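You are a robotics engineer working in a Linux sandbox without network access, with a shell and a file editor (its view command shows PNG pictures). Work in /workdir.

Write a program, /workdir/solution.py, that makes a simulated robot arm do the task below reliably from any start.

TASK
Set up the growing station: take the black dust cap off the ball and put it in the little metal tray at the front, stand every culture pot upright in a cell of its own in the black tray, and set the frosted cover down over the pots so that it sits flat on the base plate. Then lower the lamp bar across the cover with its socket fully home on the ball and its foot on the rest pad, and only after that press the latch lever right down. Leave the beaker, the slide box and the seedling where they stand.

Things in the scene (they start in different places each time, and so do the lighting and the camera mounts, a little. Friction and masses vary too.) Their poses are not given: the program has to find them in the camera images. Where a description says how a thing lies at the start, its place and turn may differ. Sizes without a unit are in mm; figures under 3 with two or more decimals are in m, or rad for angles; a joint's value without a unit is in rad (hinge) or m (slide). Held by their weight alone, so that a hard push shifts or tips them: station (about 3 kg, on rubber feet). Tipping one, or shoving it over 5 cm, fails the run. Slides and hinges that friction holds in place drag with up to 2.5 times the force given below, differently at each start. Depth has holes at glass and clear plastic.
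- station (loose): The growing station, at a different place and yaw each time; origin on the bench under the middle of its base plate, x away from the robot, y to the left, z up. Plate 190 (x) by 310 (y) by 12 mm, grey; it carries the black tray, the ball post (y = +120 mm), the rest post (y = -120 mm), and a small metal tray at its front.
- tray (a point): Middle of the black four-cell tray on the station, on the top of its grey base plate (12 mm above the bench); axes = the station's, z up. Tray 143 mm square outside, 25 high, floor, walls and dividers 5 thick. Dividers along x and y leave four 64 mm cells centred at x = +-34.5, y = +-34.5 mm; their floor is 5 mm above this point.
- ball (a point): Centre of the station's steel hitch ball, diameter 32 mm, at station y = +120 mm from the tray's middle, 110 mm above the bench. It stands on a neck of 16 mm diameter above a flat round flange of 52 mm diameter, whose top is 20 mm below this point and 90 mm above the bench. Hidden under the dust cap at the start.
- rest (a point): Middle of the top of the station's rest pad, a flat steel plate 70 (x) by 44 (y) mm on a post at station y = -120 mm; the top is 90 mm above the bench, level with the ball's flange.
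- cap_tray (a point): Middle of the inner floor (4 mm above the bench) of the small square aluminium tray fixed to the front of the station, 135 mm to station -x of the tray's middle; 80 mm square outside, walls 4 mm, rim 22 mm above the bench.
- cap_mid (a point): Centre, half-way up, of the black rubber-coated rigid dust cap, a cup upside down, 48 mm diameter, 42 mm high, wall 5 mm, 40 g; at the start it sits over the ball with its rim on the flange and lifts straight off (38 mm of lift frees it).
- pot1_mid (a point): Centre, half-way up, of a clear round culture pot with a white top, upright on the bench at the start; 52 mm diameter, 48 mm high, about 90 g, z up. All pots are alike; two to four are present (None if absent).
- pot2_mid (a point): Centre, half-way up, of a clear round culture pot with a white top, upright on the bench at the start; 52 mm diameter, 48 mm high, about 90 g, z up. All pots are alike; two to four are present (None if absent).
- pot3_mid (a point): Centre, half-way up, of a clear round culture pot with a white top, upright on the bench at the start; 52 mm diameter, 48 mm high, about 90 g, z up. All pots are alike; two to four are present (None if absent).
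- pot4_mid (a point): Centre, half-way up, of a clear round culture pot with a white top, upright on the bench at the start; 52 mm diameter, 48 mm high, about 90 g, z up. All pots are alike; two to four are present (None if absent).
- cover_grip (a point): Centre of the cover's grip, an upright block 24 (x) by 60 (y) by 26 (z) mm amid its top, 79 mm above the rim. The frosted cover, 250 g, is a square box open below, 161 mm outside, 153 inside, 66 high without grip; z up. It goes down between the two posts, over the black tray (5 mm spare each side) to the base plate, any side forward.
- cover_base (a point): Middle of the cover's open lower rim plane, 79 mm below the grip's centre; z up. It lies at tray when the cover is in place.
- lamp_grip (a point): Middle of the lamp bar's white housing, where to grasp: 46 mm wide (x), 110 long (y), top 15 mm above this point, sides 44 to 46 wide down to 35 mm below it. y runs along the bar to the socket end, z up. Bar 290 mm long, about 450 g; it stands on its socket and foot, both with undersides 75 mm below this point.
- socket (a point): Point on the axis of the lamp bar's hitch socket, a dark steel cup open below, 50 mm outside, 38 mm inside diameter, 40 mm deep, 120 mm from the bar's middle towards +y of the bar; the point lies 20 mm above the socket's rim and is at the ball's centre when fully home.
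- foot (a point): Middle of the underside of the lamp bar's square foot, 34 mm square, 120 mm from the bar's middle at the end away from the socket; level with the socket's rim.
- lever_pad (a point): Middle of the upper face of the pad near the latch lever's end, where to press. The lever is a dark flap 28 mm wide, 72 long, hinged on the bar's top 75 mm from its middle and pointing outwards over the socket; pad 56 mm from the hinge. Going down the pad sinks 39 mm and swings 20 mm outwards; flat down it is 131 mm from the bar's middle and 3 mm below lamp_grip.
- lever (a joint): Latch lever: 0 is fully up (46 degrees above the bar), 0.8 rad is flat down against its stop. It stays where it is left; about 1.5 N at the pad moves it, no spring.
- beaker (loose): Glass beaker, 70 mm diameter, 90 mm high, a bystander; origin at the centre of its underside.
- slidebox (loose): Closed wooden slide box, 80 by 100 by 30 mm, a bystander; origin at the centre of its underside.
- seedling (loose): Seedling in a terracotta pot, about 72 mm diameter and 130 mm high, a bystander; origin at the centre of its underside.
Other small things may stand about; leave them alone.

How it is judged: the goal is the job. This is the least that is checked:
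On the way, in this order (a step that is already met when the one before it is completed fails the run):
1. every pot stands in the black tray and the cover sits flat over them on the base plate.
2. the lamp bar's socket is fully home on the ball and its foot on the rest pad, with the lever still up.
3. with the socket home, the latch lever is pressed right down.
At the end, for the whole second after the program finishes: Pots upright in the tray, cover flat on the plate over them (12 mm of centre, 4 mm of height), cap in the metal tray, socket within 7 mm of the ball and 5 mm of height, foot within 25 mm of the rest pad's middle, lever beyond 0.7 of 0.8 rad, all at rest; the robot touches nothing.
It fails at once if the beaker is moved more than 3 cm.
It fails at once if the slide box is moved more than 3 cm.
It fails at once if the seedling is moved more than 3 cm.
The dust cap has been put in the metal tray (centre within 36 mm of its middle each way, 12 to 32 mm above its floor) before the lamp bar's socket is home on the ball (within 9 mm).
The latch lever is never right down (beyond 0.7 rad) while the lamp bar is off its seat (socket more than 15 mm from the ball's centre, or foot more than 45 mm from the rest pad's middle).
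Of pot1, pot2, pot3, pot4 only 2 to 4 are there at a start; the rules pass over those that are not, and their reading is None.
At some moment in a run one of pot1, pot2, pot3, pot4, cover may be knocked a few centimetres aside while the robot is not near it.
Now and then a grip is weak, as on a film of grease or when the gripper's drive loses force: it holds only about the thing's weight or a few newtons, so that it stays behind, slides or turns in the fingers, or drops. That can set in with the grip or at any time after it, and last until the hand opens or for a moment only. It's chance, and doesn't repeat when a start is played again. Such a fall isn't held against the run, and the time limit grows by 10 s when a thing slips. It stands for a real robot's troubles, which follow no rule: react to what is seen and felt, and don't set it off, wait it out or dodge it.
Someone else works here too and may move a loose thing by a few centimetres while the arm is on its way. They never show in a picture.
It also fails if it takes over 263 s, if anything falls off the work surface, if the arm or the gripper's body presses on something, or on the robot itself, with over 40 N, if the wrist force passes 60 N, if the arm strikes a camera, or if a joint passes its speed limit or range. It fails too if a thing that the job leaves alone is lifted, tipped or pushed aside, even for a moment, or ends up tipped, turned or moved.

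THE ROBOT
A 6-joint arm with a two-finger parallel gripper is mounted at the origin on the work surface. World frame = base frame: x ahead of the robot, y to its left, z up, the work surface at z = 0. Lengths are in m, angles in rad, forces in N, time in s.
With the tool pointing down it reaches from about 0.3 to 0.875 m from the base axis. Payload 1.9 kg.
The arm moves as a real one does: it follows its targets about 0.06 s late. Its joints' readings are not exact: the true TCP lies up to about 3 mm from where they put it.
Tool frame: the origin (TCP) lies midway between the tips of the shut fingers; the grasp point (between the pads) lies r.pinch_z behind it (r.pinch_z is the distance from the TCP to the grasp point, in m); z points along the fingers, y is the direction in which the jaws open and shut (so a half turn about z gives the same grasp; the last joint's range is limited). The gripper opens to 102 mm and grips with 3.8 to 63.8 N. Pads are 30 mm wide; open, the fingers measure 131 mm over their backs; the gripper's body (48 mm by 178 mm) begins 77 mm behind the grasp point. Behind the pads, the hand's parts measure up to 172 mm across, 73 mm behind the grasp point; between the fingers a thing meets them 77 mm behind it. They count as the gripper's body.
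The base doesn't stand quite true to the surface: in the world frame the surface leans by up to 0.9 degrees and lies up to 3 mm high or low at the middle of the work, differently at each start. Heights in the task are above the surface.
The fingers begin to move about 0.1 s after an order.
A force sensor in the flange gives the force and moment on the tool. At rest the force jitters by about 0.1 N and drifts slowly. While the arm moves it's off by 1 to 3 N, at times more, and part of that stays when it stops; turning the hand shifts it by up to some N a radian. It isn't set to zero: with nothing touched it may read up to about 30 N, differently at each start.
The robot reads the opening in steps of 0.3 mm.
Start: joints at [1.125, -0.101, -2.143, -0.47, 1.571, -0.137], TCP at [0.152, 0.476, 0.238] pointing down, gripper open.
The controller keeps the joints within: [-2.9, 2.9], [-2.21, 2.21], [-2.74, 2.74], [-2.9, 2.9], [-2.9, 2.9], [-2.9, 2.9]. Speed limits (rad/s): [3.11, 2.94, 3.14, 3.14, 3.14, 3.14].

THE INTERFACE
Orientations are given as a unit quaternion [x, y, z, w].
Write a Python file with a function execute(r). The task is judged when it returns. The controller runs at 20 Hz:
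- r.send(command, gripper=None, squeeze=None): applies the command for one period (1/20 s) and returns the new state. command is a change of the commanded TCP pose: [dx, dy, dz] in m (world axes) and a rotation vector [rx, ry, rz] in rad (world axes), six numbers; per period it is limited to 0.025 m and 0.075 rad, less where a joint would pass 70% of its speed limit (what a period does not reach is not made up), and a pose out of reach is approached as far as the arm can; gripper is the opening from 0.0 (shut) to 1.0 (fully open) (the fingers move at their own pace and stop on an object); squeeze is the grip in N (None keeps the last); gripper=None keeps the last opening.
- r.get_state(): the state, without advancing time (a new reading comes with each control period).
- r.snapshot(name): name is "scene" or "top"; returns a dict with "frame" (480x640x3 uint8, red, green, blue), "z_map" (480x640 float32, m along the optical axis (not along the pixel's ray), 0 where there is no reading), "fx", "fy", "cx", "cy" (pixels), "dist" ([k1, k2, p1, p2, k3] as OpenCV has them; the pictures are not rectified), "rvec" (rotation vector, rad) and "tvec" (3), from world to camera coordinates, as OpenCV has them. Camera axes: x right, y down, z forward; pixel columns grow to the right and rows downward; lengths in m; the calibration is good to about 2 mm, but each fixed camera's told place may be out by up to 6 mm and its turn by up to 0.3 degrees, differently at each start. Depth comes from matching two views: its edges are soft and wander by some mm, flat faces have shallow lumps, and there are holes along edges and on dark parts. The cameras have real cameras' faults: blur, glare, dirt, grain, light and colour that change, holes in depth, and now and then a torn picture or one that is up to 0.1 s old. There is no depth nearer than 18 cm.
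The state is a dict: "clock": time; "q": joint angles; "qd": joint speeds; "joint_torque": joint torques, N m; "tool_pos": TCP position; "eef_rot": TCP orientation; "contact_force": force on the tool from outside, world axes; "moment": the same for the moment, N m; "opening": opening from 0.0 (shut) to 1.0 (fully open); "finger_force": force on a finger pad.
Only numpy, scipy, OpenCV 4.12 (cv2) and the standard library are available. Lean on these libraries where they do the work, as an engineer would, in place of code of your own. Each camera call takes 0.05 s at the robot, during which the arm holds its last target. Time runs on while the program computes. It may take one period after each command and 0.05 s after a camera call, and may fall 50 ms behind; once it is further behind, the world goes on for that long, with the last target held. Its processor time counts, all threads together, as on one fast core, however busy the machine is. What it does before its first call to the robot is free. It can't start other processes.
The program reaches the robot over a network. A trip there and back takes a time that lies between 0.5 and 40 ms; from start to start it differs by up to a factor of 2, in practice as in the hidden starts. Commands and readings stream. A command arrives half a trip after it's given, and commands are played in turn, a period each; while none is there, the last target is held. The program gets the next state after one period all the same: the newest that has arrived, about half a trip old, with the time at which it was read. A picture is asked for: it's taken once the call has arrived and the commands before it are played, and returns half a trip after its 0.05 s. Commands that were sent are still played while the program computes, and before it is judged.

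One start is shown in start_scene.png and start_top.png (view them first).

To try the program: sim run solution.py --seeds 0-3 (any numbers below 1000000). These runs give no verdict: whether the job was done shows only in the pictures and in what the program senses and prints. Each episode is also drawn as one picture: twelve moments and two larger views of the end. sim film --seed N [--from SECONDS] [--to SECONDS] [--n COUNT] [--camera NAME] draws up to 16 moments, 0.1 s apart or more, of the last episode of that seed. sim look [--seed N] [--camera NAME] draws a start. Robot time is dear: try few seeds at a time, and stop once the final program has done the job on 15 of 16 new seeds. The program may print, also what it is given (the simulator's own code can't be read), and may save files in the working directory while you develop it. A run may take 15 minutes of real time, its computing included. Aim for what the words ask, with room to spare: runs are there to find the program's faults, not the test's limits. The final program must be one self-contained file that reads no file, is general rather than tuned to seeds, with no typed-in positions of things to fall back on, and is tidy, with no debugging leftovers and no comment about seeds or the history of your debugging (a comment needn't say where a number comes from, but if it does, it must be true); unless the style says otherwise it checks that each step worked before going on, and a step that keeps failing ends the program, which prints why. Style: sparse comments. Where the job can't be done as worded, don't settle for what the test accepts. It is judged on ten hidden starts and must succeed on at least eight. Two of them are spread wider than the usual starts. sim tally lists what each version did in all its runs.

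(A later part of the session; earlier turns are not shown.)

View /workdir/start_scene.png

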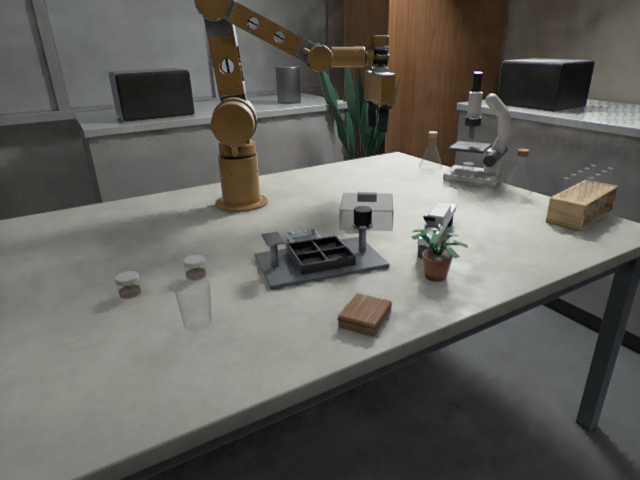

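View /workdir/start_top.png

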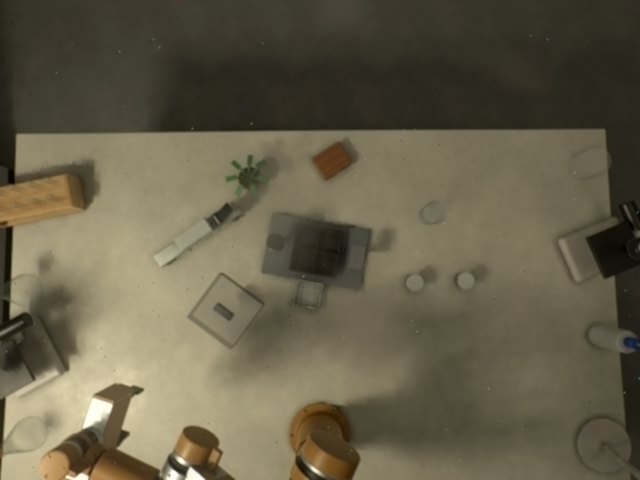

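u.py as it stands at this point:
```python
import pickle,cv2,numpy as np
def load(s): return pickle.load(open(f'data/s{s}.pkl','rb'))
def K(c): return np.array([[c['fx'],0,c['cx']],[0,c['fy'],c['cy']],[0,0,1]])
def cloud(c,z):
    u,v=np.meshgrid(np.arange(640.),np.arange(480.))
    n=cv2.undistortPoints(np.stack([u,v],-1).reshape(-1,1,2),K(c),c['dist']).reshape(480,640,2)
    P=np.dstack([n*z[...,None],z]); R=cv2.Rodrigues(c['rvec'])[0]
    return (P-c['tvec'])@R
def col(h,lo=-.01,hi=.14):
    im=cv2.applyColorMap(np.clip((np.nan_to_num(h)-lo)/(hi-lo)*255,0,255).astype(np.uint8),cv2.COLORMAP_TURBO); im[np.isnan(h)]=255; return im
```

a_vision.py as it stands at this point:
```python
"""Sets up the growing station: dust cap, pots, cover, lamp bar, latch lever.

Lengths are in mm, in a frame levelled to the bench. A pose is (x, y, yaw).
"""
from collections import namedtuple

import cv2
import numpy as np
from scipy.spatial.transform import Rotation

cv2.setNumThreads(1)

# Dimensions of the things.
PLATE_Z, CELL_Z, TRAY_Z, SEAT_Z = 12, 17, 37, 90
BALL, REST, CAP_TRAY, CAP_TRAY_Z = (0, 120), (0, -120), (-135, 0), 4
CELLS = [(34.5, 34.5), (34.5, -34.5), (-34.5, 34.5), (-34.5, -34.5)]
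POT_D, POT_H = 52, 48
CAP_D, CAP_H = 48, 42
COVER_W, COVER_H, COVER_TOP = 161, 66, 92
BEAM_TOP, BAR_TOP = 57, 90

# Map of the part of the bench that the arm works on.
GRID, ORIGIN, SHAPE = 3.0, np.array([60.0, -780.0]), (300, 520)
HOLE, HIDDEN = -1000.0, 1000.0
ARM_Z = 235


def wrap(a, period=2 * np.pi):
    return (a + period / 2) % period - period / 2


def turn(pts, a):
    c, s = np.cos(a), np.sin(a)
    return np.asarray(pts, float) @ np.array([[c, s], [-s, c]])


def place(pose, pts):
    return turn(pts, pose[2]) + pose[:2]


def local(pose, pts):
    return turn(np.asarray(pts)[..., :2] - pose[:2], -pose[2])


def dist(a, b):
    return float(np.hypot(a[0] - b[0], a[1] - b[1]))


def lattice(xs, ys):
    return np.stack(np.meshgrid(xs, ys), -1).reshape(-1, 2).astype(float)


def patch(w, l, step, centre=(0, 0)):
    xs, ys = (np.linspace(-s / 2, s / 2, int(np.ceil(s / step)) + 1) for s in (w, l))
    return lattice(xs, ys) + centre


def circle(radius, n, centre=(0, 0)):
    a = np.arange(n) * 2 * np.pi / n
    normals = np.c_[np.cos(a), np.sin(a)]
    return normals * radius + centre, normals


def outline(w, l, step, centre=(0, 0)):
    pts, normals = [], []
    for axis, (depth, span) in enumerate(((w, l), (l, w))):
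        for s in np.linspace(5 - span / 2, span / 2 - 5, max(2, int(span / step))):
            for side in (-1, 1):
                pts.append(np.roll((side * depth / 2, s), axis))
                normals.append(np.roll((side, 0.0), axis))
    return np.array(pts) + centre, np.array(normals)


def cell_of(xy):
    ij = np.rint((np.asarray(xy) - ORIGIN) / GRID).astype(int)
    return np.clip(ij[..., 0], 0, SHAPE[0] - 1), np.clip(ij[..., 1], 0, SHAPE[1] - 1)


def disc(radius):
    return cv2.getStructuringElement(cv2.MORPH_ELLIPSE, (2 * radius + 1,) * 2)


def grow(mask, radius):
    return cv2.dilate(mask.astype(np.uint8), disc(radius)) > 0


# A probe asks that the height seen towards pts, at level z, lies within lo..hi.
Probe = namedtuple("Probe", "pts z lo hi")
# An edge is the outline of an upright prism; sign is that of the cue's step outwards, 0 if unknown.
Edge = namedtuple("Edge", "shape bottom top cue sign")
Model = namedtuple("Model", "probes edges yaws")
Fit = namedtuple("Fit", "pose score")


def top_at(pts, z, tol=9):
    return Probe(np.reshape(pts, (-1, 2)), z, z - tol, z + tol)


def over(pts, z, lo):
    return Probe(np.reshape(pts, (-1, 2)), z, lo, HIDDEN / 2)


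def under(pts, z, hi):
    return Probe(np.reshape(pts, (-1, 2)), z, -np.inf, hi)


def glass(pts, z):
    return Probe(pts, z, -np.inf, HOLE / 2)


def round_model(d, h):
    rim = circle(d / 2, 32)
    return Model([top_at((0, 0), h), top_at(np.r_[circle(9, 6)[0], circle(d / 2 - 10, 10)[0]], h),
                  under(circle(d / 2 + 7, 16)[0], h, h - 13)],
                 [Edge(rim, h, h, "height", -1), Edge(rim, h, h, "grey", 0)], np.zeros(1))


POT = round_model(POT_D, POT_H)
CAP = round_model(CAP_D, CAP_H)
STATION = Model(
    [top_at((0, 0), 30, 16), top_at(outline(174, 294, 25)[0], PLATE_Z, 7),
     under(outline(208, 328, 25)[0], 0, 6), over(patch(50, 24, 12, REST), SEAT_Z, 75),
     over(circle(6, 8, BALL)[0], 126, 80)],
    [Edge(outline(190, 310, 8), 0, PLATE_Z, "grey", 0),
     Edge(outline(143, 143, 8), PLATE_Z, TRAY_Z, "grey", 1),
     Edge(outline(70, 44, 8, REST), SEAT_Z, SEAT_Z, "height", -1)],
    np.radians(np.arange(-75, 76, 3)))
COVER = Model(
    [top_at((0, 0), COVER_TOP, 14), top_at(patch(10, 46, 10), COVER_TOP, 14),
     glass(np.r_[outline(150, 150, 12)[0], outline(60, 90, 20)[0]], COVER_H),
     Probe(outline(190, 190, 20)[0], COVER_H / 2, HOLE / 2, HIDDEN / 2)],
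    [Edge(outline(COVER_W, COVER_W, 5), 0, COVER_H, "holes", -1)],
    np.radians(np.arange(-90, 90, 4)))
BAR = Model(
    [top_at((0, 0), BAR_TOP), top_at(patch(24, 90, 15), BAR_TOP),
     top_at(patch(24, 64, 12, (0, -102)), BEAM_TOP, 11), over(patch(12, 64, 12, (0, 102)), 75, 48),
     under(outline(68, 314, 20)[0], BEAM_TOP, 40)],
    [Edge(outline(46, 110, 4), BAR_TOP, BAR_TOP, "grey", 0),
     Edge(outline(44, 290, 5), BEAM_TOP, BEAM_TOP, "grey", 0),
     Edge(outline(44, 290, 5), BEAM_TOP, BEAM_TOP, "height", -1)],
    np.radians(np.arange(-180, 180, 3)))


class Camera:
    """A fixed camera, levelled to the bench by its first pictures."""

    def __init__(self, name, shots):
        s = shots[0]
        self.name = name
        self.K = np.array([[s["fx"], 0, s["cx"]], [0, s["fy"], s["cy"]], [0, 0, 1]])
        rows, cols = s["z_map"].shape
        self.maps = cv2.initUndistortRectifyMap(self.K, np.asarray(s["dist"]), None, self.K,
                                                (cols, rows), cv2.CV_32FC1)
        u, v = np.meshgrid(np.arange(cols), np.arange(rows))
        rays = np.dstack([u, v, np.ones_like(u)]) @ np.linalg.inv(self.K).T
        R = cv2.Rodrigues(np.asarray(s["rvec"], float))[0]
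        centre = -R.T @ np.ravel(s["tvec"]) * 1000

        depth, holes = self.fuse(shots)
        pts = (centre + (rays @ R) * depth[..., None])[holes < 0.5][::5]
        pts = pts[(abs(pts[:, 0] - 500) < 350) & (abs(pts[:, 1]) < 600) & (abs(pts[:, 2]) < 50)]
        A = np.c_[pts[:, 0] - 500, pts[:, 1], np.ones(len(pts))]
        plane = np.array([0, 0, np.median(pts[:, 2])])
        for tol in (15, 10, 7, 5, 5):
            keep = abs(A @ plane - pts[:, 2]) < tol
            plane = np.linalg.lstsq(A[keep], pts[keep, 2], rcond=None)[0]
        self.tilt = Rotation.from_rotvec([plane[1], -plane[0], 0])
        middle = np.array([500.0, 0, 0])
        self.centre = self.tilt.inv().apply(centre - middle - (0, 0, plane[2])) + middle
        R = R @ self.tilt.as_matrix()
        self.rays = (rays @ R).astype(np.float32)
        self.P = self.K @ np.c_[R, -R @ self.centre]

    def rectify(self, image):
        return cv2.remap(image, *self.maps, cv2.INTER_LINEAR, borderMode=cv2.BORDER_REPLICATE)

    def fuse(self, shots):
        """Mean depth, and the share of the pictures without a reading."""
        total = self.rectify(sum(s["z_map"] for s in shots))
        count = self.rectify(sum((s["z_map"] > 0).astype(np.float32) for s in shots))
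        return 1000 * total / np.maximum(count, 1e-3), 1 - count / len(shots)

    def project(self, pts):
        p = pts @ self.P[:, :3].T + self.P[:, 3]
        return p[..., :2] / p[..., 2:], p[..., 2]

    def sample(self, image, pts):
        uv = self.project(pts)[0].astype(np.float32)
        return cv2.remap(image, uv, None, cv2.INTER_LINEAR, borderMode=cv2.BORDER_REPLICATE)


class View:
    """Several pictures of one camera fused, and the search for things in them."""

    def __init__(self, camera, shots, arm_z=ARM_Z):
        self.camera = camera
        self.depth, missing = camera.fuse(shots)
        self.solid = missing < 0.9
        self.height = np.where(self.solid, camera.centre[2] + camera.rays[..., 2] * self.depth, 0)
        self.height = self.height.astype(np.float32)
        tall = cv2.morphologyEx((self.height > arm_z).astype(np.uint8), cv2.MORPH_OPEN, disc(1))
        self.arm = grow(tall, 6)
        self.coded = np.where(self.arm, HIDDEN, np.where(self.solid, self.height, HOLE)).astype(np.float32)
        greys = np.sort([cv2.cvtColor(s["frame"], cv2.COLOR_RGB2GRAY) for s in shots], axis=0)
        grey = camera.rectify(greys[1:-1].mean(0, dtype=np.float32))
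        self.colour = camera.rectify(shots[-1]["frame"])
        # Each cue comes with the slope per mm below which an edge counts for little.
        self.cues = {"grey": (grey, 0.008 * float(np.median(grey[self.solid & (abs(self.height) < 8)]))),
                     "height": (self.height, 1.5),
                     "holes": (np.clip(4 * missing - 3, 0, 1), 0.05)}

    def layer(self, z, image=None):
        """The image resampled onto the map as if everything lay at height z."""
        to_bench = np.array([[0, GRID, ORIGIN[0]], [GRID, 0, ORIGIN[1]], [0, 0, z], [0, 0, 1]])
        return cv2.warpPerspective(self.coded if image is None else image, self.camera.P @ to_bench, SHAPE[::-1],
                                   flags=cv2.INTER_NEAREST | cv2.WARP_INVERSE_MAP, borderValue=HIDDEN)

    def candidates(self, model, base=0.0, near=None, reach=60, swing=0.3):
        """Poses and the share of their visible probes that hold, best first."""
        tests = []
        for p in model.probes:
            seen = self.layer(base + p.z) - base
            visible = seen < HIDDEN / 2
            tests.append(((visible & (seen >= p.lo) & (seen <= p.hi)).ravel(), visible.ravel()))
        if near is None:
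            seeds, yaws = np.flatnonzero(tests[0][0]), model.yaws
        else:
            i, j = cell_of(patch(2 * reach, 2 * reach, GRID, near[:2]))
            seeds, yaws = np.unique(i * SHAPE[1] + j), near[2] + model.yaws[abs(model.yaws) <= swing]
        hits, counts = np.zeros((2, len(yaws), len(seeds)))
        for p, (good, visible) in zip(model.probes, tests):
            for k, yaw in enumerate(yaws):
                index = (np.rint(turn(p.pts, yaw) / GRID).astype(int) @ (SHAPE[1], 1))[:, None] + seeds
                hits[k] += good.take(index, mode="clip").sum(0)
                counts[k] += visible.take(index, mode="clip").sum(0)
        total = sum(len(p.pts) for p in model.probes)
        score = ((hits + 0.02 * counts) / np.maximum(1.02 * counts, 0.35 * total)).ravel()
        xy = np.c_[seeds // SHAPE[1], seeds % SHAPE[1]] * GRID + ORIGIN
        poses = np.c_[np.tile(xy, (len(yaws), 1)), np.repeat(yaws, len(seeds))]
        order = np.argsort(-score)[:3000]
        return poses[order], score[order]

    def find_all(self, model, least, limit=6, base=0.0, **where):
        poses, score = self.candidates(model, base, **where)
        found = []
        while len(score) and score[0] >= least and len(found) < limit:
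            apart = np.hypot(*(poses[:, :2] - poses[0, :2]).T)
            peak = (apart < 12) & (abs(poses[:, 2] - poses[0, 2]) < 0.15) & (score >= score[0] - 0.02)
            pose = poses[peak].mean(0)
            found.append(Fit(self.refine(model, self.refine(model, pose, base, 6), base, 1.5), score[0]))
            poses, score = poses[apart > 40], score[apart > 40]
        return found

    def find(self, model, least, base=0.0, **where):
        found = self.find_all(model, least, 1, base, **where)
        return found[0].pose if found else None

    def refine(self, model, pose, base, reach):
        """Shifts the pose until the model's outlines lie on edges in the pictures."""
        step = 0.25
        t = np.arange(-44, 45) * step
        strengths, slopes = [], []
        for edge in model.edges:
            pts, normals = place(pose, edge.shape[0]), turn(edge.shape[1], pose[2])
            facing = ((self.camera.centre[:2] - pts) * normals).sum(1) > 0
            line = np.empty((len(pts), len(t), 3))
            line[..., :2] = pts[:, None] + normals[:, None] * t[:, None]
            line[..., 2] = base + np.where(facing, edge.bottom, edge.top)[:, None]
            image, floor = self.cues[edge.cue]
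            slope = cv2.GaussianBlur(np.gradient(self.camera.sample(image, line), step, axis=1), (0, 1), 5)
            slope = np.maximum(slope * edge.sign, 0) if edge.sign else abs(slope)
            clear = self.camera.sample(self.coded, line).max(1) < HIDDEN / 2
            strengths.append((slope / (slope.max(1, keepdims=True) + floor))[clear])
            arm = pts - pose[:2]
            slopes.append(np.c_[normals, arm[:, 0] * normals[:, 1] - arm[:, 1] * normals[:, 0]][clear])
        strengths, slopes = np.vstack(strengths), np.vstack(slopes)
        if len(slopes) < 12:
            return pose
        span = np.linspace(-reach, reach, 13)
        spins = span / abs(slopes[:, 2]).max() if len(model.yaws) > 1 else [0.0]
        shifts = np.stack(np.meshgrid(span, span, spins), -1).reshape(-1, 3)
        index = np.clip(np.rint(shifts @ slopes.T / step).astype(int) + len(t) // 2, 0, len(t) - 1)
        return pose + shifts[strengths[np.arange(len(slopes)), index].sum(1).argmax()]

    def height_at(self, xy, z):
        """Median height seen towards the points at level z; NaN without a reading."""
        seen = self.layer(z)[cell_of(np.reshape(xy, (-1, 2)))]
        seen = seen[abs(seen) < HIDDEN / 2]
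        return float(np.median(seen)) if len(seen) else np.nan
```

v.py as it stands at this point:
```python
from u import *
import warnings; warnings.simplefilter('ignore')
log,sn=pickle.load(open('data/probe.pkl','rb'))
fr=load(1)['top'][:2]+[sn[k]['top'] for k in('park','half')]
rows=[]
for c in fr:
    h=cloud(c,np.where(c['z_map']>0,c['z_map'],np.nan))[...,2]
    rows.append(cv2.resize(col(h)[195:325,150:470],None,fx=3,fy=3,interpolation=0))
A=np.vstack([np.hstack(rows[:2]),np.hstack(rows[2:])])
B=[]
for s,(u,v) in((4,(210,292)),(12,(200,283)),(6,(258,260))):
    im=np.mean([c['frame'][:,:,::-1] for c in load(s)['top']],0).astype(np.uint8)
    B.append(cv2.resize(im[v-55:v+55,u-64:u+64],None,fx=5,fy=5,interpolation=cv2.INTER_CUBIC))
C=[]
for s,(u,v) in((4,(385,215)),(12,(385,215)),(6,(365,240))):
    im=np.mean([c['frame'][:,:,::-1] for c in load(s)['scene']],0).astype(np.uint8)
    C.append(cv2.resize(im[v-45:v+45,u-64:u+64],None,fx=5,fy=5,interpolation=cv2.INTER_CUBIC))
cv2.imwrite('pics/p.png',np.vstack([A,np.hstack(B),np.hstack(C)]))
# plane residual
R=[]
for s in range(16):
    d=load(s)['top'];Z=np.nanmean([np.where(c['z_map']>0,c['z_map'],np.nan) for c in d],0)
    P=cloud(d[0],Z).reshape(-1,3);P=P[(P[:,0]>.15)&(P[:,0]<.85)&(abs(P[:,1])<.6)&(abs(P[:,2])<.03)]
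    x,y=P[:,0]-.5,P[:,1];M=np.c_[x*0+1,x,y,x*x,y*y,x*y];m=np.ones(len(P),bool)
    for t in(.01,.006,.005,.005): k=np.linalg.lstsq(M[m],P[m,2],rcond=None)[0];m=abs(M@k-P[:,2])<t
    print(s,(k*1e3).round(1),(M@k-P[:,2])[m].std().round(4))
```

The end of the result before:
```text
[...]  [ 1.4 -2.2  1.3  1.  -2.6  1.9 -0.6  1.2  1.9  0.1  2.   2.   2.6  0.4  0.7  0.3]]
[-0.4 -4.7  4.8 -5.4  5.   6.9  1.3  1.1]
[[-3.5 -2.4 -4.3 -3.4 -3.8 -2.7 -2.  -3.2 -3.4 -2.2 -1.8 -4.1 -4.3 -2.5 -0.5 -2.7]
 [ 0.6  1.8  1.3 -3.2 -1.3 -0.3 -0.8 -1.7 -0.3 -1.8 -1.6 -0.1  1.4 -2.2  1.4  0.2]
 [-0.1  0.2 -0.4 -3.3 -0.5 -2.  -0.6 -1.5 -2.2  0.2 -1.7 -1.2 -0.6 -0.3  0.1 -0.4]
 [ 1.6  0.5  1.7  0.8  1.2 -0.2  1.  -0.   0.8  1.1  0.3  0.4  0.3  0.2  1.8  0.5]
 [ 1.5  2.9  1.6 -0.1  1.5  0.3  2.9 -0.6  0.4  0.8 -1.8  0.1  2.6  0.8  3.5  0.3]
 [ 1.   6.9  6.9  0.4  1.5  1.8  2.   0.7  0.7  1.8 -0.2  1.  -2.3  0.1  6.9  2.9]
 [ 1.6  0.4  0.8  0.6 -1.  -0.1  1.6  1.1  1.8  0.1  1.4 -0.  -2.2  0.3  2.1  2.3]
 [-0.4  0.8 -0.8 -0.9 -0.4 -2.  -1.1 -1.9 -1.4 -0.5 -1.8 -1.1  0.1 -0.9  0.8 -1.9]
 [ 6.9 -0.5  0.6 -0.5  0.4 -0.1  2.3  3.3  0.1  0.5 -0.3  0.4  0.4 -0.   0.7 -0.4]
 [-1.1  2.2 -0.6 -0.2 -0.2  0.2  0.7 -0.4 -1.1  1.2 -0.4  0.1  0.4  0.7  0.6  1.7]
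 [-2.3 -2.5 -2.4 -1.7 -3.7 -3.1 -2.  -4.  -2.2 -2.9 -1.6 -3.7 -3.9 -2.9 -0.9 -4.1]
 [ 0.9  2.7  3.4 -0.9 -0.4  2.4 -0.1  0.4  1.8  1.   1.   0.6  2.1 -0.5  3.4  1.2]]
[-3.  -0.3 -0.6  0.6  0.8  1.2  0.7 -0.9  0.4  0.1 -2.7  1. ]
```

```bash
cd /workdir; python3 - <<'E'
s=open('a_vision.py').read()
s=s.replace("BEAM_TOP, BAR_TOP = 57, 90","BEAM_TOP, BAR_TOP, BEAM_MID = 60, 90, (0, 5)")
s=s.replace('Edge(outline(143, 143, 8), PLATE_Z, TRAY_Z, "grey", 1)','Edge(outline(143, 143, 8), TRAY_Z, TRAY_Z, "grey", 1)')
s=s.replace("outline(44, 290, 5)","outline(44, 290, 5, BEAM_MID)").replace("outline(68, 314, 20)","outline(68, 316, 20, BEAM_MID)").replace("patch(24, 64, 12, (0, -102))","patch(24, 56, 12, (0, -100))")
open('a_vision.py','w').write(s)
E
cat > b_arm.py <<'E'


class Terrain:
    """Height of everything on the bench, for choosing grasps and carrying heights."""

    def __init__(self, heights):
        self.heights = heights

    @staticmethod
    def raster(pts):
        heights = np.zeros(SHAPE, np.float32)
        np.maximum.at(heights, cell_of(pts[:, :2]), pts[:, 2])
        return cv2.morphologyEx(heights, cv2.MORPH_CLOSE, disc(1))

    @classmethod
    def solids(cls, top):
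        mask = top.solid & ~top.arm & (cv2.medianBlur(top.height, 3) > 8)
        return cls.raster(top.camera.centre + top.camera.rays[mask] * top.depth[mask][:, None])

    @classmethod
    def glassware(cls, top, side):
        """The space that is a hole in the top view and not seen to be empty from the side."""
        mask = cv2.morphologyEx((~top.solid & ~top.arm).astype(np.uint8), cv2.MORPH_OPEN, disc(1)) > 0
        rays, centre = top.camera.rays[mask], top.camera.centre
        levels = np.arange(5, ARM_Z, 7.0)
        pts = centre + rays * ((levels[:, None] - centre[2]) / rays[:, 2])[..., None]
        uv, depth = side.camera.project(pts)
        u, v = (np.clip(np.rint(uv[..., k]).astype(int), 0, side.depth.shape[1 - k] - 1) for k in (0, 1))
        filled = ~side.solid[v, u] | (side.depth[v, u] < depth)
        return cls.raster(pts[filled])

    def without(self, pts, margin):
        mask = np.zeros(SHAPE, np.uint8)
        mask[cell_of(pts)] = 1
        return Terrain(np.where(grow(mask, round(margin / GRID)), 0, self.heights))

    def needed(self, parts, poses, margin):
        """Lowest TCP height at each pose; a part is its outline and its height over the TCP."""
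        heights = cv2.dilate(self.heights, disc(round(margin / GRID)))
        return np.array([max(heights[cell_of(place(p, pts))].max() - z for pts, z in parts) for p in poses])

    def room(self, parts, poses, z):
        """Sideways clearance at each pose with the TCP at height z."""
        room = np.full(len(poses), np.inf)
        for pts, above in parts:
            gaps = cv2.distanceTransform((self.heights < max(z + above - 6, 9)).astype(np.uint8), cv2.DIST_L2, 5)
            room = np.minimum(room, [gaps[cell_of(place(p, pts))].min() * GRID for p in poses])
        return room


def hand_parts(opening):
    fingers = np.vstack([patch(30, 15, 6, (0, side * (opening / 2 + 7.5))) for side in (-1, 1)])
    return [(fingers, 0), (patch(48, 178, 10), 84)]


class Setback(Exception):
    """A try went wrong; look again and repeat."""


class Slipped(Setback):
    pass


class GiveUp(Exception):
    pass


class Arm:
    """Motion of the downward-pointing tool in the bench frame. Yaw is the heading of its x axis."""

    DT, SPAN, WRIST_LIMIT = 0.05, 102.0, 2.8
    MIDDLE = np.array([500.0, 0, 0])
    CREEP = 6.0

    def __init__(self, r, tilt):
        self.r, self.tilt = r, tilt
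        self.gap, self.squeeze, self.held = self.SPAN, 10.0, None
        self.forces = []
        self.read(r.get_state())
        self.target, self.attitude = self.pos.copy(), self.rot
        heading = self.rot.apply((1, 0, 0))
        self.yaw = np.arctan2(heading[1], heading[0])
        q = self.state["q"]
        self.side_offset = np.hypot(*self.pos[:2]) * np.sin(np.arctan2(self.pos[1], self.pos[0]) - q[0])

    def read(self, state):
        self.state = state
        self.pos = self.tilt.inv().apply(state["tool_pos"] * 1000 - self.MIDDLE) + self.MIDDLE
        self.rot = self.tilt.inv() * Rotation.from_quat(state["eef_rot"])
        self.width = state["opening"] * self.SPAN
        self.force = self.tilt.inv().apply(state["contact_force"])
        self.forces = self.forces[-15:] + [self.force]

    @staticmethod
    def pointing(yaw):
        return Rotation.from_euler("xz", (np.pi, yaw))

    def wrist(self, xy, yaw):
        """Angle of the last joint."""
        return np.arctan2(xy[1], xy[0]) - np.arcsin(self.side_offset / np.hypot(*xy[:2])) - yaw

    def yaws_for(self, xy, yaw, period):
        """The equivalent yaws that the wrist can take there, nearest to the present one first."""
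        yaws = self.yaw + wrap(yaw - self.yaw, period) + period * np.arange(-4, 5)
        return sorted((y for y in yaws if abs(self.wrist(xy, y)) < self.WRIST_LIMIT),
                      key=lambda y: abs(y - self.yaw))

    def send(self, shift=(0, 0, 0), spin=(0, 0, 0)):
        command = np.r_[self.tilt.apply(shift) / 1000, self.tilt.apply(spin)]
        self.read(self.r.send(command, gripper=self.gap / self.SPAN, squeeze=self.squeeze))
        if self.held and self.width < self.held - 8:
            self.held = None
            raise Slipped("it slipped out of the fingers")

    def step(self, pos, attitude=None):
        attitude = self.attitude if attitude is None else attitude
        shift, spin = pos - self.target, (attitude * self.attitude.inv()).as_rotvec()
        self.target, self.attitude = np.array(pos, float), attitude
        self.send(shift, spin)

    def wait(self, seconds):
        for _ in range(round(seconds / self.DT)):
            self.send()

    def jolt(self):
        """Change of force against that of a moment ago."""
        return self.force - np.median(self.forces[:-4] or self.forces, axis=0)

    def path(self, goal, yaw, s):
        """Points (x, y, z, yaw) at shares s of the way, swinging around the base."""
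        a, b = (np.array([np.hypot(*p[:2]), np.arctan2(p[1], p[0]), p[2], y])
                for p, y in ((self.target, self.yaw), (goal, yaw)))
        radius, azimuth, z, yaws = (a + np.outer(s, b - a)).T
        return np.c_[radius * np.cos(azimuth), radius * np.sin(azimuth), z, yaws]

    def move(self, goal, yaw=None, speed=380.0, accel=800.0, guard=True):
        yaw = self.yaw if yaw is None else yaw
        length = np.linalg.norm(np.diff(self.path(goal, yaw, np.linspace(0, 1, 9))[:, :3], axis=0), axis=1).sum()
        spin = max(abs(yaw - self.yaw), 0.7 * abs(self.wrist(goal, yaw) - self.wrist(self.target, self.yaw)))
        cruise = max(length / speed, spin / 1.35)
        ramp = np.sqrt(np.pi / 2 * max(length / accel, spin / 4.0))
        if cruise > ramp:
            ramp = ramp ** 2 / cruise
        ramp = max(ramp, 0.15)
        total = max(cruise, ramp) + ramp
        t = np.linspace(0, total, int(np.ceil(total / self.DT)) + 2)[1:-1]
        rate = np.sin(np.pi / 2 * np.minimum(np.minimum(t, total - t) / ramp, 1)) ** 2
        for *pos, self.yaw in self.path(goal, yaw, np.cumsum(rate) / rate.sum()):
            self.step(np.array(pos), self.pointing(self.yaw))
            if guard and np.linalg.norm(self.jolt()) > 14:
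                self.step(self.target + np.clip(self.pos - self.target, -20, 20))
                raise Setback("bumped into something")

    def rise(self, z, **pace):
        if z > self.target[2]:
            self.move(np.r_[self.target[:2], z], guard=False, **pace)

    def settle(self):
        """Waits for the arm to stand, then takes out what it is off its target."""
        for k in range(14):
            before = self.pos
            self.send()
            if k >= 2 and np.linalg.norm(self.pos - before) < 0.15:
                break
        self.send(np.clip(self.target - self.pos, -10, 10),
                  np.clip((self.attitude * self.rot.inv()).as_rotvec(), -0.04, 0.04))
        self.wait(0.1)

    def lower(self, z_end, slow=(), creep=CREEP, touch=2.5):
        """Goes down, creeping through the height bands in slow. Returns the height of contact, or None."""
        speed, start, calm = 0.0, self.force[2], 0
        while self.target[2] > z_end + 1e-6:
            z = self.target[2]
            free = min([z - z_end] + [max(z - hi, 0) for lo, hi in slow if z > lo])
            speed = min(speed + 350 * self.DT, 130, max(creep, np.sqrt(2 * 220 * free) - 10))
            calm = calm + 1 if speed <= creep + 1 else 0
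            self.step(self.target - (0, 0, min(speed * self.DT, z - z_end)))
            jolt = self.jolt()
            if jolt[2] > (touch if calm > 3 else touch + 2.5) or np.hypot(*jolt[:2]) > 7 \
                    or self.force[2] - start > touch + 6:
                height = self.pos[2]
                self.push = jolt
                self.step(np.r_[self.target[:2], height + 0.2])
                return height
        return None

    def open(self, gap):
        self.held, self.gap = None, gap
        for _ in range(12):
            self.send()
            if abs(self.width - gap) < 2:
                break

    def grip(self, width, squeeze):
        """Closes gently, squeezes, and returns the width held."""
        self.squeeze = min(squeeze, 8.0)
        for _ in range(40):
            self.gap = max(0.0, self.gap - (8 if self.gap > width + 30 else 4))
            self.send()
            if self.width > self.gap + 14 or self.gap == 0:
                break
        self.gap, self.squeeze = 0.0, squeeze
        for k in range(20):
            before = self.width
            self.send()
            if k >= 3 and abs(self.width - before) < 0.2:
                break
        return self.width
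E
cat > c_job.py <<'E'


# How a thing is held: jaw width, grip force, fingertip height over its underside, its height, its outline.
Hold = namedtuple("Hold", "name model width squeeze grip_z top shape")
POT_HOLD = Hold("pot", POT, POT_D, 12, 24, POT_H, np.vstack([circle(r, 24)[0] for r in (0, 7, 14, 20, 26)]))
CAP_HOLD = Hold("cap", CAP, CAP_D, 10, 23, CAP_H, POT_HOLD.shape)
COVER_HOLD = Hold("cover", COVER, 24, 35, COVER_H + 6, COVER_TOP, patch(COVER_W, COVER_W, 6))
BAR_HOLD = Hold("bar", BAR, 46, 60, 62, BAR_TOP, patch(50, 290, 6, BEAM_MID))

PARK, CLEAR, BAND = np.array([320.0, 0, 270]), 14, 5
TRIES = 5


class Job:
    def __init__(self, r):
        self.r = r
        shots = {name: self.shoot(name, 6) for name in ("top", "scene")}
        self.cameras = {name: Camera(name, s) for name, s in shots.items()}
        self.arm = Arm(r, self.cameras["top"].tilt)
        self.top, self.side = (View(self.cameras[name], shots[name]) for name in ("top", "scene"))
        self.station = self.top.find(STATION, 0.75)
        if self.station is None:
            raise GiveUp("the station is not to be seen")
        self.marks, self.first_glass, self.pot_count = [], None, 0
        self.map_bench()

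    # Seeing

    def shoot(self, name, n):
        return [self.r.snapshot(name) for _ in range(n)]

    def look(self, name, n, arm_z=ARM_Z):
        return View(self.cameras[name], self.shoot(name, n), arm_z)

    def survey(self):
        """Draws the arm back and takes stock of the bench."""
        arm = self.arm
        self.travel(PARK, arm.yaws_for(PARK, 0, np.pi)[0] if False else np.clip(arm.yaw, -2.6, 2.4))
        arm.wait(0.1)
        self.side, self.top = self.look("scene", 3), self.look("top", 5)
        self.track_station(self.top, 2.0)
        self.map_bench()

    def track_station(self, view, tolerance):
        pose = view.find(STATION, 0.72, near=self.station, reach=45, swing=0.22)
        log("station", pose if pose is None else pose - self.station)
        if pose is not None and max(dist(place(pose, p), place(self.station, p)) for p in (BALL, REST)) > tolerance:
            self.station = pose
            return True
        return False

    def map_bench(self):
        glassware = Terrain.glassware(self.top, self.side)
        self.cover = self.top.find(COVER, 0.8, base=PLATE_Z / 2)
        solids = Terrain.solids(self.top)
        if self.cover is not None:
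            glassware = Terrain(glassware).without(place(self.cover, COVER_HOLD.shape), 40).heights
            body = cell_of(place(self.cover, patch(COVER_W, COVER_W, 2)))
            solids[body] = np.maximum(solids[body], COVER_H + (PLATE_Z if dist(self.cover, self.station) < 30 else 0))
        if self.first_glass is None:
            self.first_glass = glassware
        hidden = grow(self.top.layer(100) > HIDDEN / 2, 10)
        self.terrain = Terrain(np.maximum.reduce([solids, glassware, self.first_glass * hidden]))

    def pots(self):
        """Pots standing in cells, by cell, and the (pose, base height) of those standing elsewhere."""
        found = []
        for base in (0, CELL_Z - 2):
            for pose, _ in self.top.find_all(POT, 0.88, 8, base):
                rise = self.top.height_at(pose[:2] + patch(20, 20, 4), base + POT_H) - POT_H
                if abs(rise - base) < 8 and all(dist(pose, p) > 30 for p, _ in found):
                    found.append((pose, rise))
        placed, loose = {}, []
        for pose, rise in found:
            at = local(self.station, pose)
            cell = min(CELLS, key=lambda c: dist(c, at))
            if abs(at - cell).max() < 10 and abs(rise - CELL_Z) < 7:
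                placed[cell] = pose
            elif abs(at - CAP_TRAY).max() > 25 and 290 < np.hypot(*pose[:2]) < 860:
                loose.append((pose, PLATE_Z if (abs(at) < (95, 155)).all() else 0))
        self.pot_count = min(max(self.pot_count, len(placed) + len(loose)), len(CELLS))
        return placed, loose

    def check_unmoved(self, hold, pose, base):
        """Compares the side view now with that of the last survey."""
        now = self.look("scene", 3, self.arm.pos[2] - 5)
        fits = []
        for view in (self.side, now):
            poses, score = view.candidates(hold.model, base, near=pose, reach=54, swing=0.0)
            fits.append((poses[score >= score[0] - 0.04].mean(0), score[0]))
        (before, quality), (after, quality_now) = fits
        log("unmoved", hold.name, before - pose, quality, after - before, quality_now)
        if quality > 0.7 and dist(before, pose) < 25 and dist(before, after) > 10:
            raise Setback(f"the {hold.name} has been moved")

    # Camera-to-arm correction

    def mark(self, xy, direction, error):
        """Records by how much the arm's reading exceeds the camera's along a direction."""
        self.marks.append(np.r_[xy[:2], direction, error])

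    def aim(self, xy, z):
        """Where the arm must go to meet a point that the camera saw: a Gaussian-process fit to the marks."""
        point = np.r_[xy[:2], z]
        if not self.marks:
            return point
        marks = np.array(self.marks)
        places, directions, errors = marks[:, :2], marks[:, 2:5], marks[:, 5]

        def covariance(a):
            return 8.0 ** 2 + 2.5 ** 2 * np.exp(-((a[:, None] - places) ** 2).sum(-1) / (2 * 300.0 ** 2))

        gram = covariance(places) * (directions @ directions.T) + 0.7 ** 2 * np.eye(len(marks))
        return point + (covariance(point[None, :2])[0] * np.linalg.solve(gram, errors)) @ directions

    # Moving about

    def travel(self, goal, yaw, load=None):
        """Moves over the goal, no lower than it and high enough to clear everything on the way."""
        arm = self.arm
        parts = hand_parts(arm.width) + hand_parts(arm.gap)[:1] + (load or [])
        way = arm.path(goal, yaw, np.linspace(0, 1, 60))[:, [0, 1, 3]]
        floor = self.terrain.needed(parts, way, 20).max() + CLEAR + self.aim(goal, 0)[2]
        arm.rise(floor)
        arm.move(np.r_[goal[:2], max(goal[2], floor)], yaw)

    def round_grasp(self, hold, pose, z, cross=False):
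        """The (clearance, opening, yaw) that suits a round thing best; cross: also a quarter turn on."""
        others = self.terrain.without(place(pose, hold.shape), 12)
        angles = np.arange(24) * np.pi / 24
        options = []
        for spare in (40, 30, 20):
            room = others.room(hand_parts(hold.width + spare), [np.r_[pose[:2], a] for a in angles], z)
            if cross:
                room = np.minimum(room, np.roll(room, 12))
            for a, side in zip(angles, room):
                yaw = self.arm.yaws_for(pose, a, np.pi)[0]
                merit = min(side, spare / 2) + 0.2 * min(side, 35) - 1.5 * abs(yaw - self.arm.yaw)
                options.append((merit, min(side, spare / 2), hold.width + spare, yaw))
        return max(options)[1:]

    def reach_for(self, hold, pose, base, yaw, opening):
        arm = self.arm
        arm.gap = opening
        top = self.aim(pose, base + hold.top)
        self.travel(top + (0, 0, 50), yaw)
        arm.settle()
        self.check_unmoved(hold, pose, base)
        self.straddle(hold, top[2], BAND if self.marks else 2 * BAND)

    def straddle(self, hold, top, band):
        z = top - hold.top + hold.grip_z
        if self.arm.lower(z, [(top - band, top + band), (z, z + 2)]) is not None:
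            raise Setback(f"a finger came down on the {hold.name}")

    def close_on(self, hold):
        width = self.arm.grip(hold.width, hold.squeeze)
        log("grip", hold.name, width, self.arm.state["finger_force"], self.arm.pos)
        if abs(width - hold.width) > 3:
            self.arm.open(min(max(width, hold.width) + 25, Arm.SPAN))
            raise Setback(f"the fingers closed to {width:.0f} mm on the {hold.name}")
        self.arm.held = width

    def pick(self, hold, pose, base, yaw, opening):
        self.reach_for(hold, pose, base, yaw, opening)
        self.close_on(hold)
        self.origin = self.arm.target.copy(), self.arm.yaw
        self.terrain = self.terrain.without(place(pose, hold.shape), 12)
        self.load = [(turn(hold.shape, pose[2] - yaw), -hold.grip_z)]

    def let_go(self, hold):
        self.arm.open(hold.width + 16)
        self.arm.wait(0.1)
        self.arm.rise(self.arm.target[2] + hold.top - hold.grip_z + 12, accel=450)

    def put_back(self, hold, why):
        """Stands the thing where it came from, to be gripped afresh."""
        spot, yaw = self.origin
        self.travel(spot, yaw, self.load)
        self.arm.settle()
        self.arm.lower(spot[2] - 3, [(-np.inf, spot[2] + 25)], creep=12)
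        self.let_go(hold)
        raise Setback(why)

    # The steps of the job

    def calibrate(self):
        """Centres a pot between the fingers both ways and sees where the camera puts it."""
        arm = self.arm
        loose = [pose for pose, base in self.pots()[1] if base == 0]
        if not loose:
            raise Setback("no pot is to be seen on the bench")
        plans = [(self.round_grasp(POT_HOLD, pose, 0, cross=True), pose) for pose in loose]
        (_, opening, yaw), pose = max(plans, key=lambda p: p[0][0] - 0.01 * dist(p[1], self.station))
        self.marks = []
        self.reach_for(POT_HOLD, pose, 0, yaw, opening)
        bench = arm.lower(-12, [(-np.inf, 10)])
        if bench is None or bench > 10:
            raise Setback("the fingers did not find the bench")
        spot = np.r_[pose[:2], bench + POT_HOLD.grip_z]
        arm.rise(spot[2], accel=300)
        spots = []
        for quarter in (0, 1):
            if quarter:
                arm.rise(bench + POT_H + 10, accel=450)
                self.travel(arm.target, arm.yaws_for(pose, yaw + np.pi / 2, np.pi)[0])
                self.straddle(POT_HOLD, bench + POT_H, 2)
            arm.settle()
            self.close_on(POT_HOLD)
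            spots.append((arm.pos[:2], turn((0, 1), arm.yaw)))
            arm.open(opening)
        self.survey()
        seen = self.top.find(POT, 0.88, near=pose, reach=18)
        if seen is None or dist(seen, pose) > 17:
            raise Setback("the pot did not stay where the fingers left it")
        self.mark(pose, (0, 0, 1), bench)
        for xy, jaw in spots:
            self.mark(pose, np.r_[jaw, 0], (xy - seen[:2]) @ jaw)
        log("calib", self.aim(pose, 0) - np.r_[pose[:2], 0])

    def cap_stowed(self):
        middle = place(self.station, CAP_TRAY)
        heights = self.top.layer(CAP_H)[cell_of(middle + patch(40, 40, 3))]
        return np.mean((heights > 30) & (heights < 62)) > 0.4

    def stow_cap(self):
        arm = self.arm
        pose, base = np.r_[place(self.station, BALL), 0], SEAT_Z
        if self.top.find(CAP, 0.8, base, near=pose, reach=9) is None:
            raise Setback("the cap is not on the ball")
        yaw = arm.yaws_for(pose, self.station[2], np.pi)[0]
        self.pick(CAP_HOLD, pose, base, yaw, 80)
        arm.rise(arm.target[2] + 50, accel=300)
        goal = self.aim(place(self.station, CAP_TRAY), CAP_TRAY_Z + CAP_HOLD.grip_z)
        self.travel(goal, yaw, self.load)
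        arm.settle()
        z = arm.lower(goal[2] - 6, [(-np.inf, goal[2] + 5)], creep=10)
        log("cap down", z, goal[2])
        self.let_go(CAP_HOLD)
        self.survey()
        if not self.cap_stowed():
            raise Setback("the cap is not in the metal tray")

    def plant_pot(self):
        arm = self.arm
        placed, loose = self.pots()
        if not loose:
            raise Setback("a pot is missing")
        plans = [(self.round_grasp(POT_HOLD, pose, base + POT_HOLD.grip_z), pose, base) for pose, base in loose]
        (_, opening, yaw), pose, base = max(plans, key=lambda p: p[0][0] - 0.01 * dist(p[1], self.station))
        cell = next(c for c in sorted(CELLS, key=lambda c: (-c[1], -c[0])) if c not in placed)
        self.pick(POT_HOLD, pose, base, yaw, opening)
        # With the jaws on the tray's diagonal the fingers pass between the other pots and the posts.
        yaw = arm.yaws_for(self.station, self.station[2] + np.arctan2(cell[1], cell[0]) + np.pi / 2, np.pi)[0]
        for _ in range(2):
            goal = self.aim(place(self.station, cell), CELL_Z + POT_HOLD.grip_z)
            self.travel(goal, yaw, self.load)
            arm.settle()
            if not self.track_station(self.look("top", 3), 6.0):
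                break
        z = arm.lower(goal[2] - 8, [(goal[2] + 16, goal[2] + 25), (-np.inf, goal[2] + 5)], creep=14)
        log("pot down", z, goal[2])
        if z is not None and z > goal[2] + 12:
            self.put_back(POT_HOLD, "the pot did not go down into its cell")
        xy, jaw = arm.pos[:2], turn((0, 1), arm.yaw)
        self.let_go(POT_HOLD)
        self.survey()
        seen = self.pots()[0].get(cell)
        if seen is None:
            raise Setback("the pot does not stand in its cell")
        log("pot in cell", local(self.station, seen) - cell, "jaw err", (xy - self.aim(seen, 0)[:2]) @ jaw)
        self.mark(seen, np.r_[jaw, 0], (xy - seen[:2]) @ jaw)
        if z is not None and abs(z - goal[2]) < 4:
            self.mark(seen, (0, 0, 1), z - CELL_Z - POT_HOLD.grip_z)

    def carry_to_station(self, hold, pose, period, hover):
        """Picks the cover or the bar and holds it square over the station, checked by the top camera."""
        arm = self.arm
        options = []
        for yaw in arm.yaws_for(pose, pose[2] + np.pi / 2, np.pi):
            for spin in wrap(self.station[2] - pose[2], period) + period * np.arange(-1, 2):
                if abs(arm.wrist(self.station, yaw + spin)) < Arm.WRIST_LIMIT - 0.1:
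                    options.append((abs(yaw - arm.yaw) + 2 * abs(spin), yaw, spin))
        _, yaw, spin = min(options)
        others = self.terrain.without(place(pose, hold.shape), 12)
        opening = max((hold.width + spare for spare in (50, 35, 20)), key=lambda o: min(
            others.room(hand_parts(o), [np.r_[pose[:2], yaw]], hold.grip_z)[0], (o - hold.width) / 2))
        self.pick(hold, pose, 0, yaw, opening)
        self.travel(self.aim(self.station, hover + hold.grip_z), yaw + spin, self.load)
        arm.move(self.aim(self.station, hover + hold.grip_z))
        arm.settle()
        expected = np.r_[self.station[:2], pose[2] + spin]
        view = self.look("top", 5, arm.pos[2] + 85)
        self.track_station(view, 5.0)
        seen = view.find(hold.model, 0.8, hover, near=expected, reach=45, swing=0.12)
        log("held", hold.name, None if seen is None else np.r_[local(expected, seen), seen[2] - expected[2]],
            view.candidates(hold.model, hover, near=expected, reach=45, swing=0.12)[1][0])
        if seen is None:
            self.put_back(hold, f"the {hold.name} does not hang true in the fingers")
        return expected, seen

    def cover_seated(self):
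        if self.cover is None or dist(self.cover, self.station) > 10:
            return False
        top = self.top.height_at(place(self.cover, patch(10, 44, 3)), PLATE_Z + COVER_TOP)
        log("cover seat", local(self.station, self.cover), top)
        return abs(top - PLATE_Z - COVER_TOP) < 8

    def set_cover(self):
        arm = self.arm
        pose = self.top.find(COVER, 0.8)
        if pose is None:
            raise Setback("the cover is not to be seen")
        hover = 140
        _, seen = self.carry_to_station(COVER_HOLD, pose, np.pi / 2, hover)
        arm.move(arm.target + np.r_[self.station[:2] - seen[:2], 0], arm.yaw + wrap(self.station[2] - seen[2], np.pi / 2))
        seat = arm.target[2] - hover + PLATE_Z
        arm.squeeze = 14
        z = arm.lower(seat - 6, [(seat + 20, seat + 31), (-np.inf, seat + 5)], creep=9)
        log("cover down", z, seat)
        if z is not None and z > seat + 9:
            self.put_back(COVER_HOLD, "the cover did not go down over the tray")
        self.let_go(COVER_HOLD)
        self.survey()
        if not self.cover_seated():
            raise Setback("the cover does not sit flat on the plate")

    def seated_bar(self):
        pose = self.top.find(BAR, 0.8, SEAT_Z, near=self.station, reach=15, swing=0.15)
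        if pose is None:
            return None
        top = self.top.height_at(place(pose, patch(24, 24, 3, (0, 30))), SEAT_Z + BAR_TOP)
        log("bar seat", local(self.station, place(pose, BALL)) - BALL, local(self.station, place(pose, REST)) - REST, top)
        home = dist(place(pose, BALL), place(self.station, BALL)) < 8 and abs(top - SEAT_Z - BAR_TOP) < 7
        return pose if home and dist(place(pose, REST), place(self.station, REST)) < 18 else None

    def seat_bar(self):
        arm = self.arm
        pose = self.top.find(BAR, 0.85)
        if pose is None:
            raise Setback("the lamp bar is not to be seen")
        hover = 142
        expected, seen = self.carry_to_station(BAR_HOLD, pose, 2 * np.pi, hover)
        if dist(seen, expected) < 5:
            seen = (seen + expected) / 2
        arm.move(arm.target + np.r_[self.station[:2] - seen[:2], 0], arm.yaw + wrap(self.station[2] - expected[2]))
        seat = arm.target[2] - hover + SEAT_Z
        for _ in range(8):
            z = arm.lower(seat - 6, [(seat + 17, seat + 40), (-np.inf, seat + 5)])
            log("bar down", z, seat, z and arm.push)
            if z is None or z < seat + 7:
                break
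            # The ball pushes the socket's rim towards where it belongs.
            arm.wait(0.1)
            push = arm.push[:2]
            arm.move(arm.target + np.r_[2.0 * push / max(np.linalg.norm(push), 0.5), 1.5], guard=False)
            arm.wait(0.6)
        else:
            self.put_back(BAR_HOLD, "the socket did not go down over the ball")
        self.let_go(BAR_HOLD)
        self.survey()
        if self.seated_bar() is None:
            raise Setback("the lamp bar is not home on the ball and the rest pad")

    def press_lever(self):
        arm = self.arm
        bar = self.seated_bar()
        if bar is None:
            raise GiveUp("the lamp bar has left its seat")
        yaw = arm.yaws_for(bar, bar[2] + np.pi / 2, np.pi)[0]

        def pad(angle):
            """Where the fingertips go for their outer edge to be on the pad; angle: above flat."""
            y = 75 + 58 * np.cos(angle) - 4 * np.sin(angle)
            return self.aim(place(bar, (0, y - 8)), SEAT_Z + 68 + 58 * np.sin(angle) + 4 * np.cos(angle))

        yaw = arm.yaws_for(bar, bar[2], np.pi)[0]
        arm.gap, arm.squeeze = 0.0, 30
        self.travel(pad(0.8) + (0, 0, 22), yaw)
        arm.settle()
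        arm.move(pad(0.8) + (0, 0, 8))
        arm.wait(0.2)
        rest = arm.force[2]
        for angle in np.arange(0.8, 0.15, -0.02):
            arm.step(pad(angle) + (0, 0, 8 * max(0, angle - 0.6) / 0.2))
            if arm.force[2] - rest > 12:
                raise Setback("the lever is stuck")
        z = arm.lower(pad(0)[2] - 8, [(-np.inf, np.inf)], creep=5, touch=6)
        log("lever", z, pad(0)[2], arm.force[2] - rest)
        arm.rise(arm.target[2] + 40)
        self.survey()
        tip = self.top.height_at(place(bar, patch(12, 16, 3, (0, 120))), SEAT_Z + 75)
        log("lever tip", tip)
        if z is None or z > pad(0)[2] + 5 or tip > SEAT_Z + 82:
            raise Setback("the lever is not right down")

    def insist(self, step):
        for _ in range(TRIES):
            try:
                return step()
            except Setback as setback:
                why = f"{step.__name__}: {setback}"
                print(f"{self.arm.state['clock']:.0f} s, {why}")
                self.arm.open(max(self.arm.gap, min(self.arm.width + 16, Arm.SPAN)))
                if dist(self.arm.target, PARK) > 1:
                    self.arm.rise(self.arm.target[2] + 50)
                self.survey()
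        raise GiveUp(why)

    def run(self):
        self.insist(self.calibrate)
        self.insist(self.stow_cap)
        while len(self.pots()[0]) < self.pot_count:
            self.insist(self.plant_pot)
        self.insist(self.set_cover)
        self.insist(self.seat_bar)
        self.insist(self.press_lever)


def log(*a):
    print(f"{ROBOT.get_state()['clock']:.1f}", *[np.round(x, 2) if isinstance(x, (float, np.ndarray, np.floating)) else x for x in a])


def execute(r):
    global ROBOT
    ROBOT = r
    try:
        Job(r).run()
        print("done")
    except GiveUp as reason:
        print("giving up:", reason)
E
cat > d_dev.py <<'E'


_execute = execute
def execute(r):
    import pickle, traceback
    np.set_printoptions(suppress=True)
    states, shots = [], []
    class P:
        pinch_z = r.pinch_z
        def get_state(s): return r.get_state()
        def send(s, c, gripper=None, squeeze=None):
            if HOOK: gripper, squeeze = HOOK(states, gripper, squeeze)
            x = r.send(c, gripper=gripper, squeeze=squeeze); states.append(dict(x, g=gripper, sq=squeeze)); return x
        def snapshot(s, n):
            x = r.snapshot(n); shots.append((len(states), r.get_state()['clock'], n, x)); return x
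    try: _execute(P())
    except Exception: print(traceback.format_exc())
    k = int(abs(shots[0][3]['tvec'][0]) * 1e7)
    pickle.dump((states, shots), open(f'/workdir/data/r{k}.pkl', 'wb')); print('saved', k)
HOOK = None
E
cat > go.sh <<'E'
#!/bin/bash
cd /workdir; cat a_vision.py b_arm.py c_job.py > lib.py; cat lib.py d_dev.py $2 > dev.py
sim run dev.py --seeds $1 > out.txt 2>&1
awk '/^seed/{s=$2; sub(":","",s)} /saved/{print "mv data/r"$2".pkl data/run"s".pkl"}' out.txt | sh
cat out.txt
E
chmod +x go.sh; cat a_vision.py b_arm.py c_job.py > lib.py
cat > t4.py <<'E'
from lib import *
from u import load,col
import time
ims=[]
for s in (0,3,4,7,9,13):
    d=load(s)
    class R:
        i=0
        def snapshot(z,n): z.i+=1;return d[n][z.i%6]
        def get_state(z): return d['state']
    t=time.process_time();j=Job(R());print(time.process_time()-t)
    t=time.process_time();j.map_bench();print(time.process_time()-t,[j.round_grasp(POT_HOLD,p,0,True) for p,b in j.pots()[1]],time.process_time()-t)
    ims.append(col(j.terrain.heights[::-1,::-1],0,230))
cv2.imwrite('pics/p.png',np.vstack([np.hstack(ims[:3]),np.hstack(ims[3:])]))
E
python3 t4.py
```

View /workdir/pics/p.png

```text
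0.556003655
0.24872042299999997 [(np.float64(6.0), 92, np.float64(0.7853981633974483)), (np.float64(4.199999809265137), 92, np.float64(1.1780972450961724)), (np.float64(9.590700149536133), 92, np.float64(1.9634954084936207)), (np.float64(6.590699672698975), 92, np.float64(0.6544984694978736)), (np.float64(0.0), 92, np.float64(1.3089969389957472))] 0.51554218
0.5724579799999998
0.2424711580000003 [(np.float64(6.0), 92, np.float64(1.5707963267948966)), (np.float64(6.590699672698975), 92, np.float64(1.0471975511965976)), (np.float64(0.0), 92, np.float64(1.3089969389957472))] 0.3999683869999999
0.59441487
0.2534232440000004 [(np.float64(15.590700149536133), 92, np.float64(1.4398966328953218)), (np.float64(0.0), 92, np.float64(1.3089969389957472)), (np.float64(6.590699672698975), 92, np.float64(0.9162978572970231)), (np.float64(0.0), 92, np.float64(1.3089969389957472))] 0.46795982300000016
0.5261173359999995
0.21919788499999981 [(np.float64(0.0), 92, np.float64(1.3089969389957472)), (np.float64(8.399999618530273), 92, np.float64(0.5235987755982988)), (np.float64(3.0), 92, np.float64(1.0471975511965976)), (np.float64(0.0), 92, np.float64(1.3089969389957472))] 0.44119112100000013
0.6056662480000004
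0.25752828999999977 [(np.float64(3.0), 92, np.float64(0.9162978572970231)), (np.float64(3.0), 92, np.float64(1.0471975511965976)), (np.float64(3.0), 92, np.float64(1.7016960206944713)), (20.0, 92, np.float64(0.7853981633974483)), (np.float64(0.0), 92, np.float64(1.3089969389957472))] 0.5211473669999993
0.5899241220000002
0.24039382900000028 [(np.float64(6.590699672698975), 92, np.float64(1.9634954084936207)), (20.0, 92, np.float64(1.0471975511965976)), (np.float64(0.0), 92, np.float64(1.3089969389957472)), (np.float64(6.590699672698975), 92, np.float64(0.5235987755982988)), (np.float64(0.0), 92, np.float64(1.3089969389957472))] 0.5018893679999996
```

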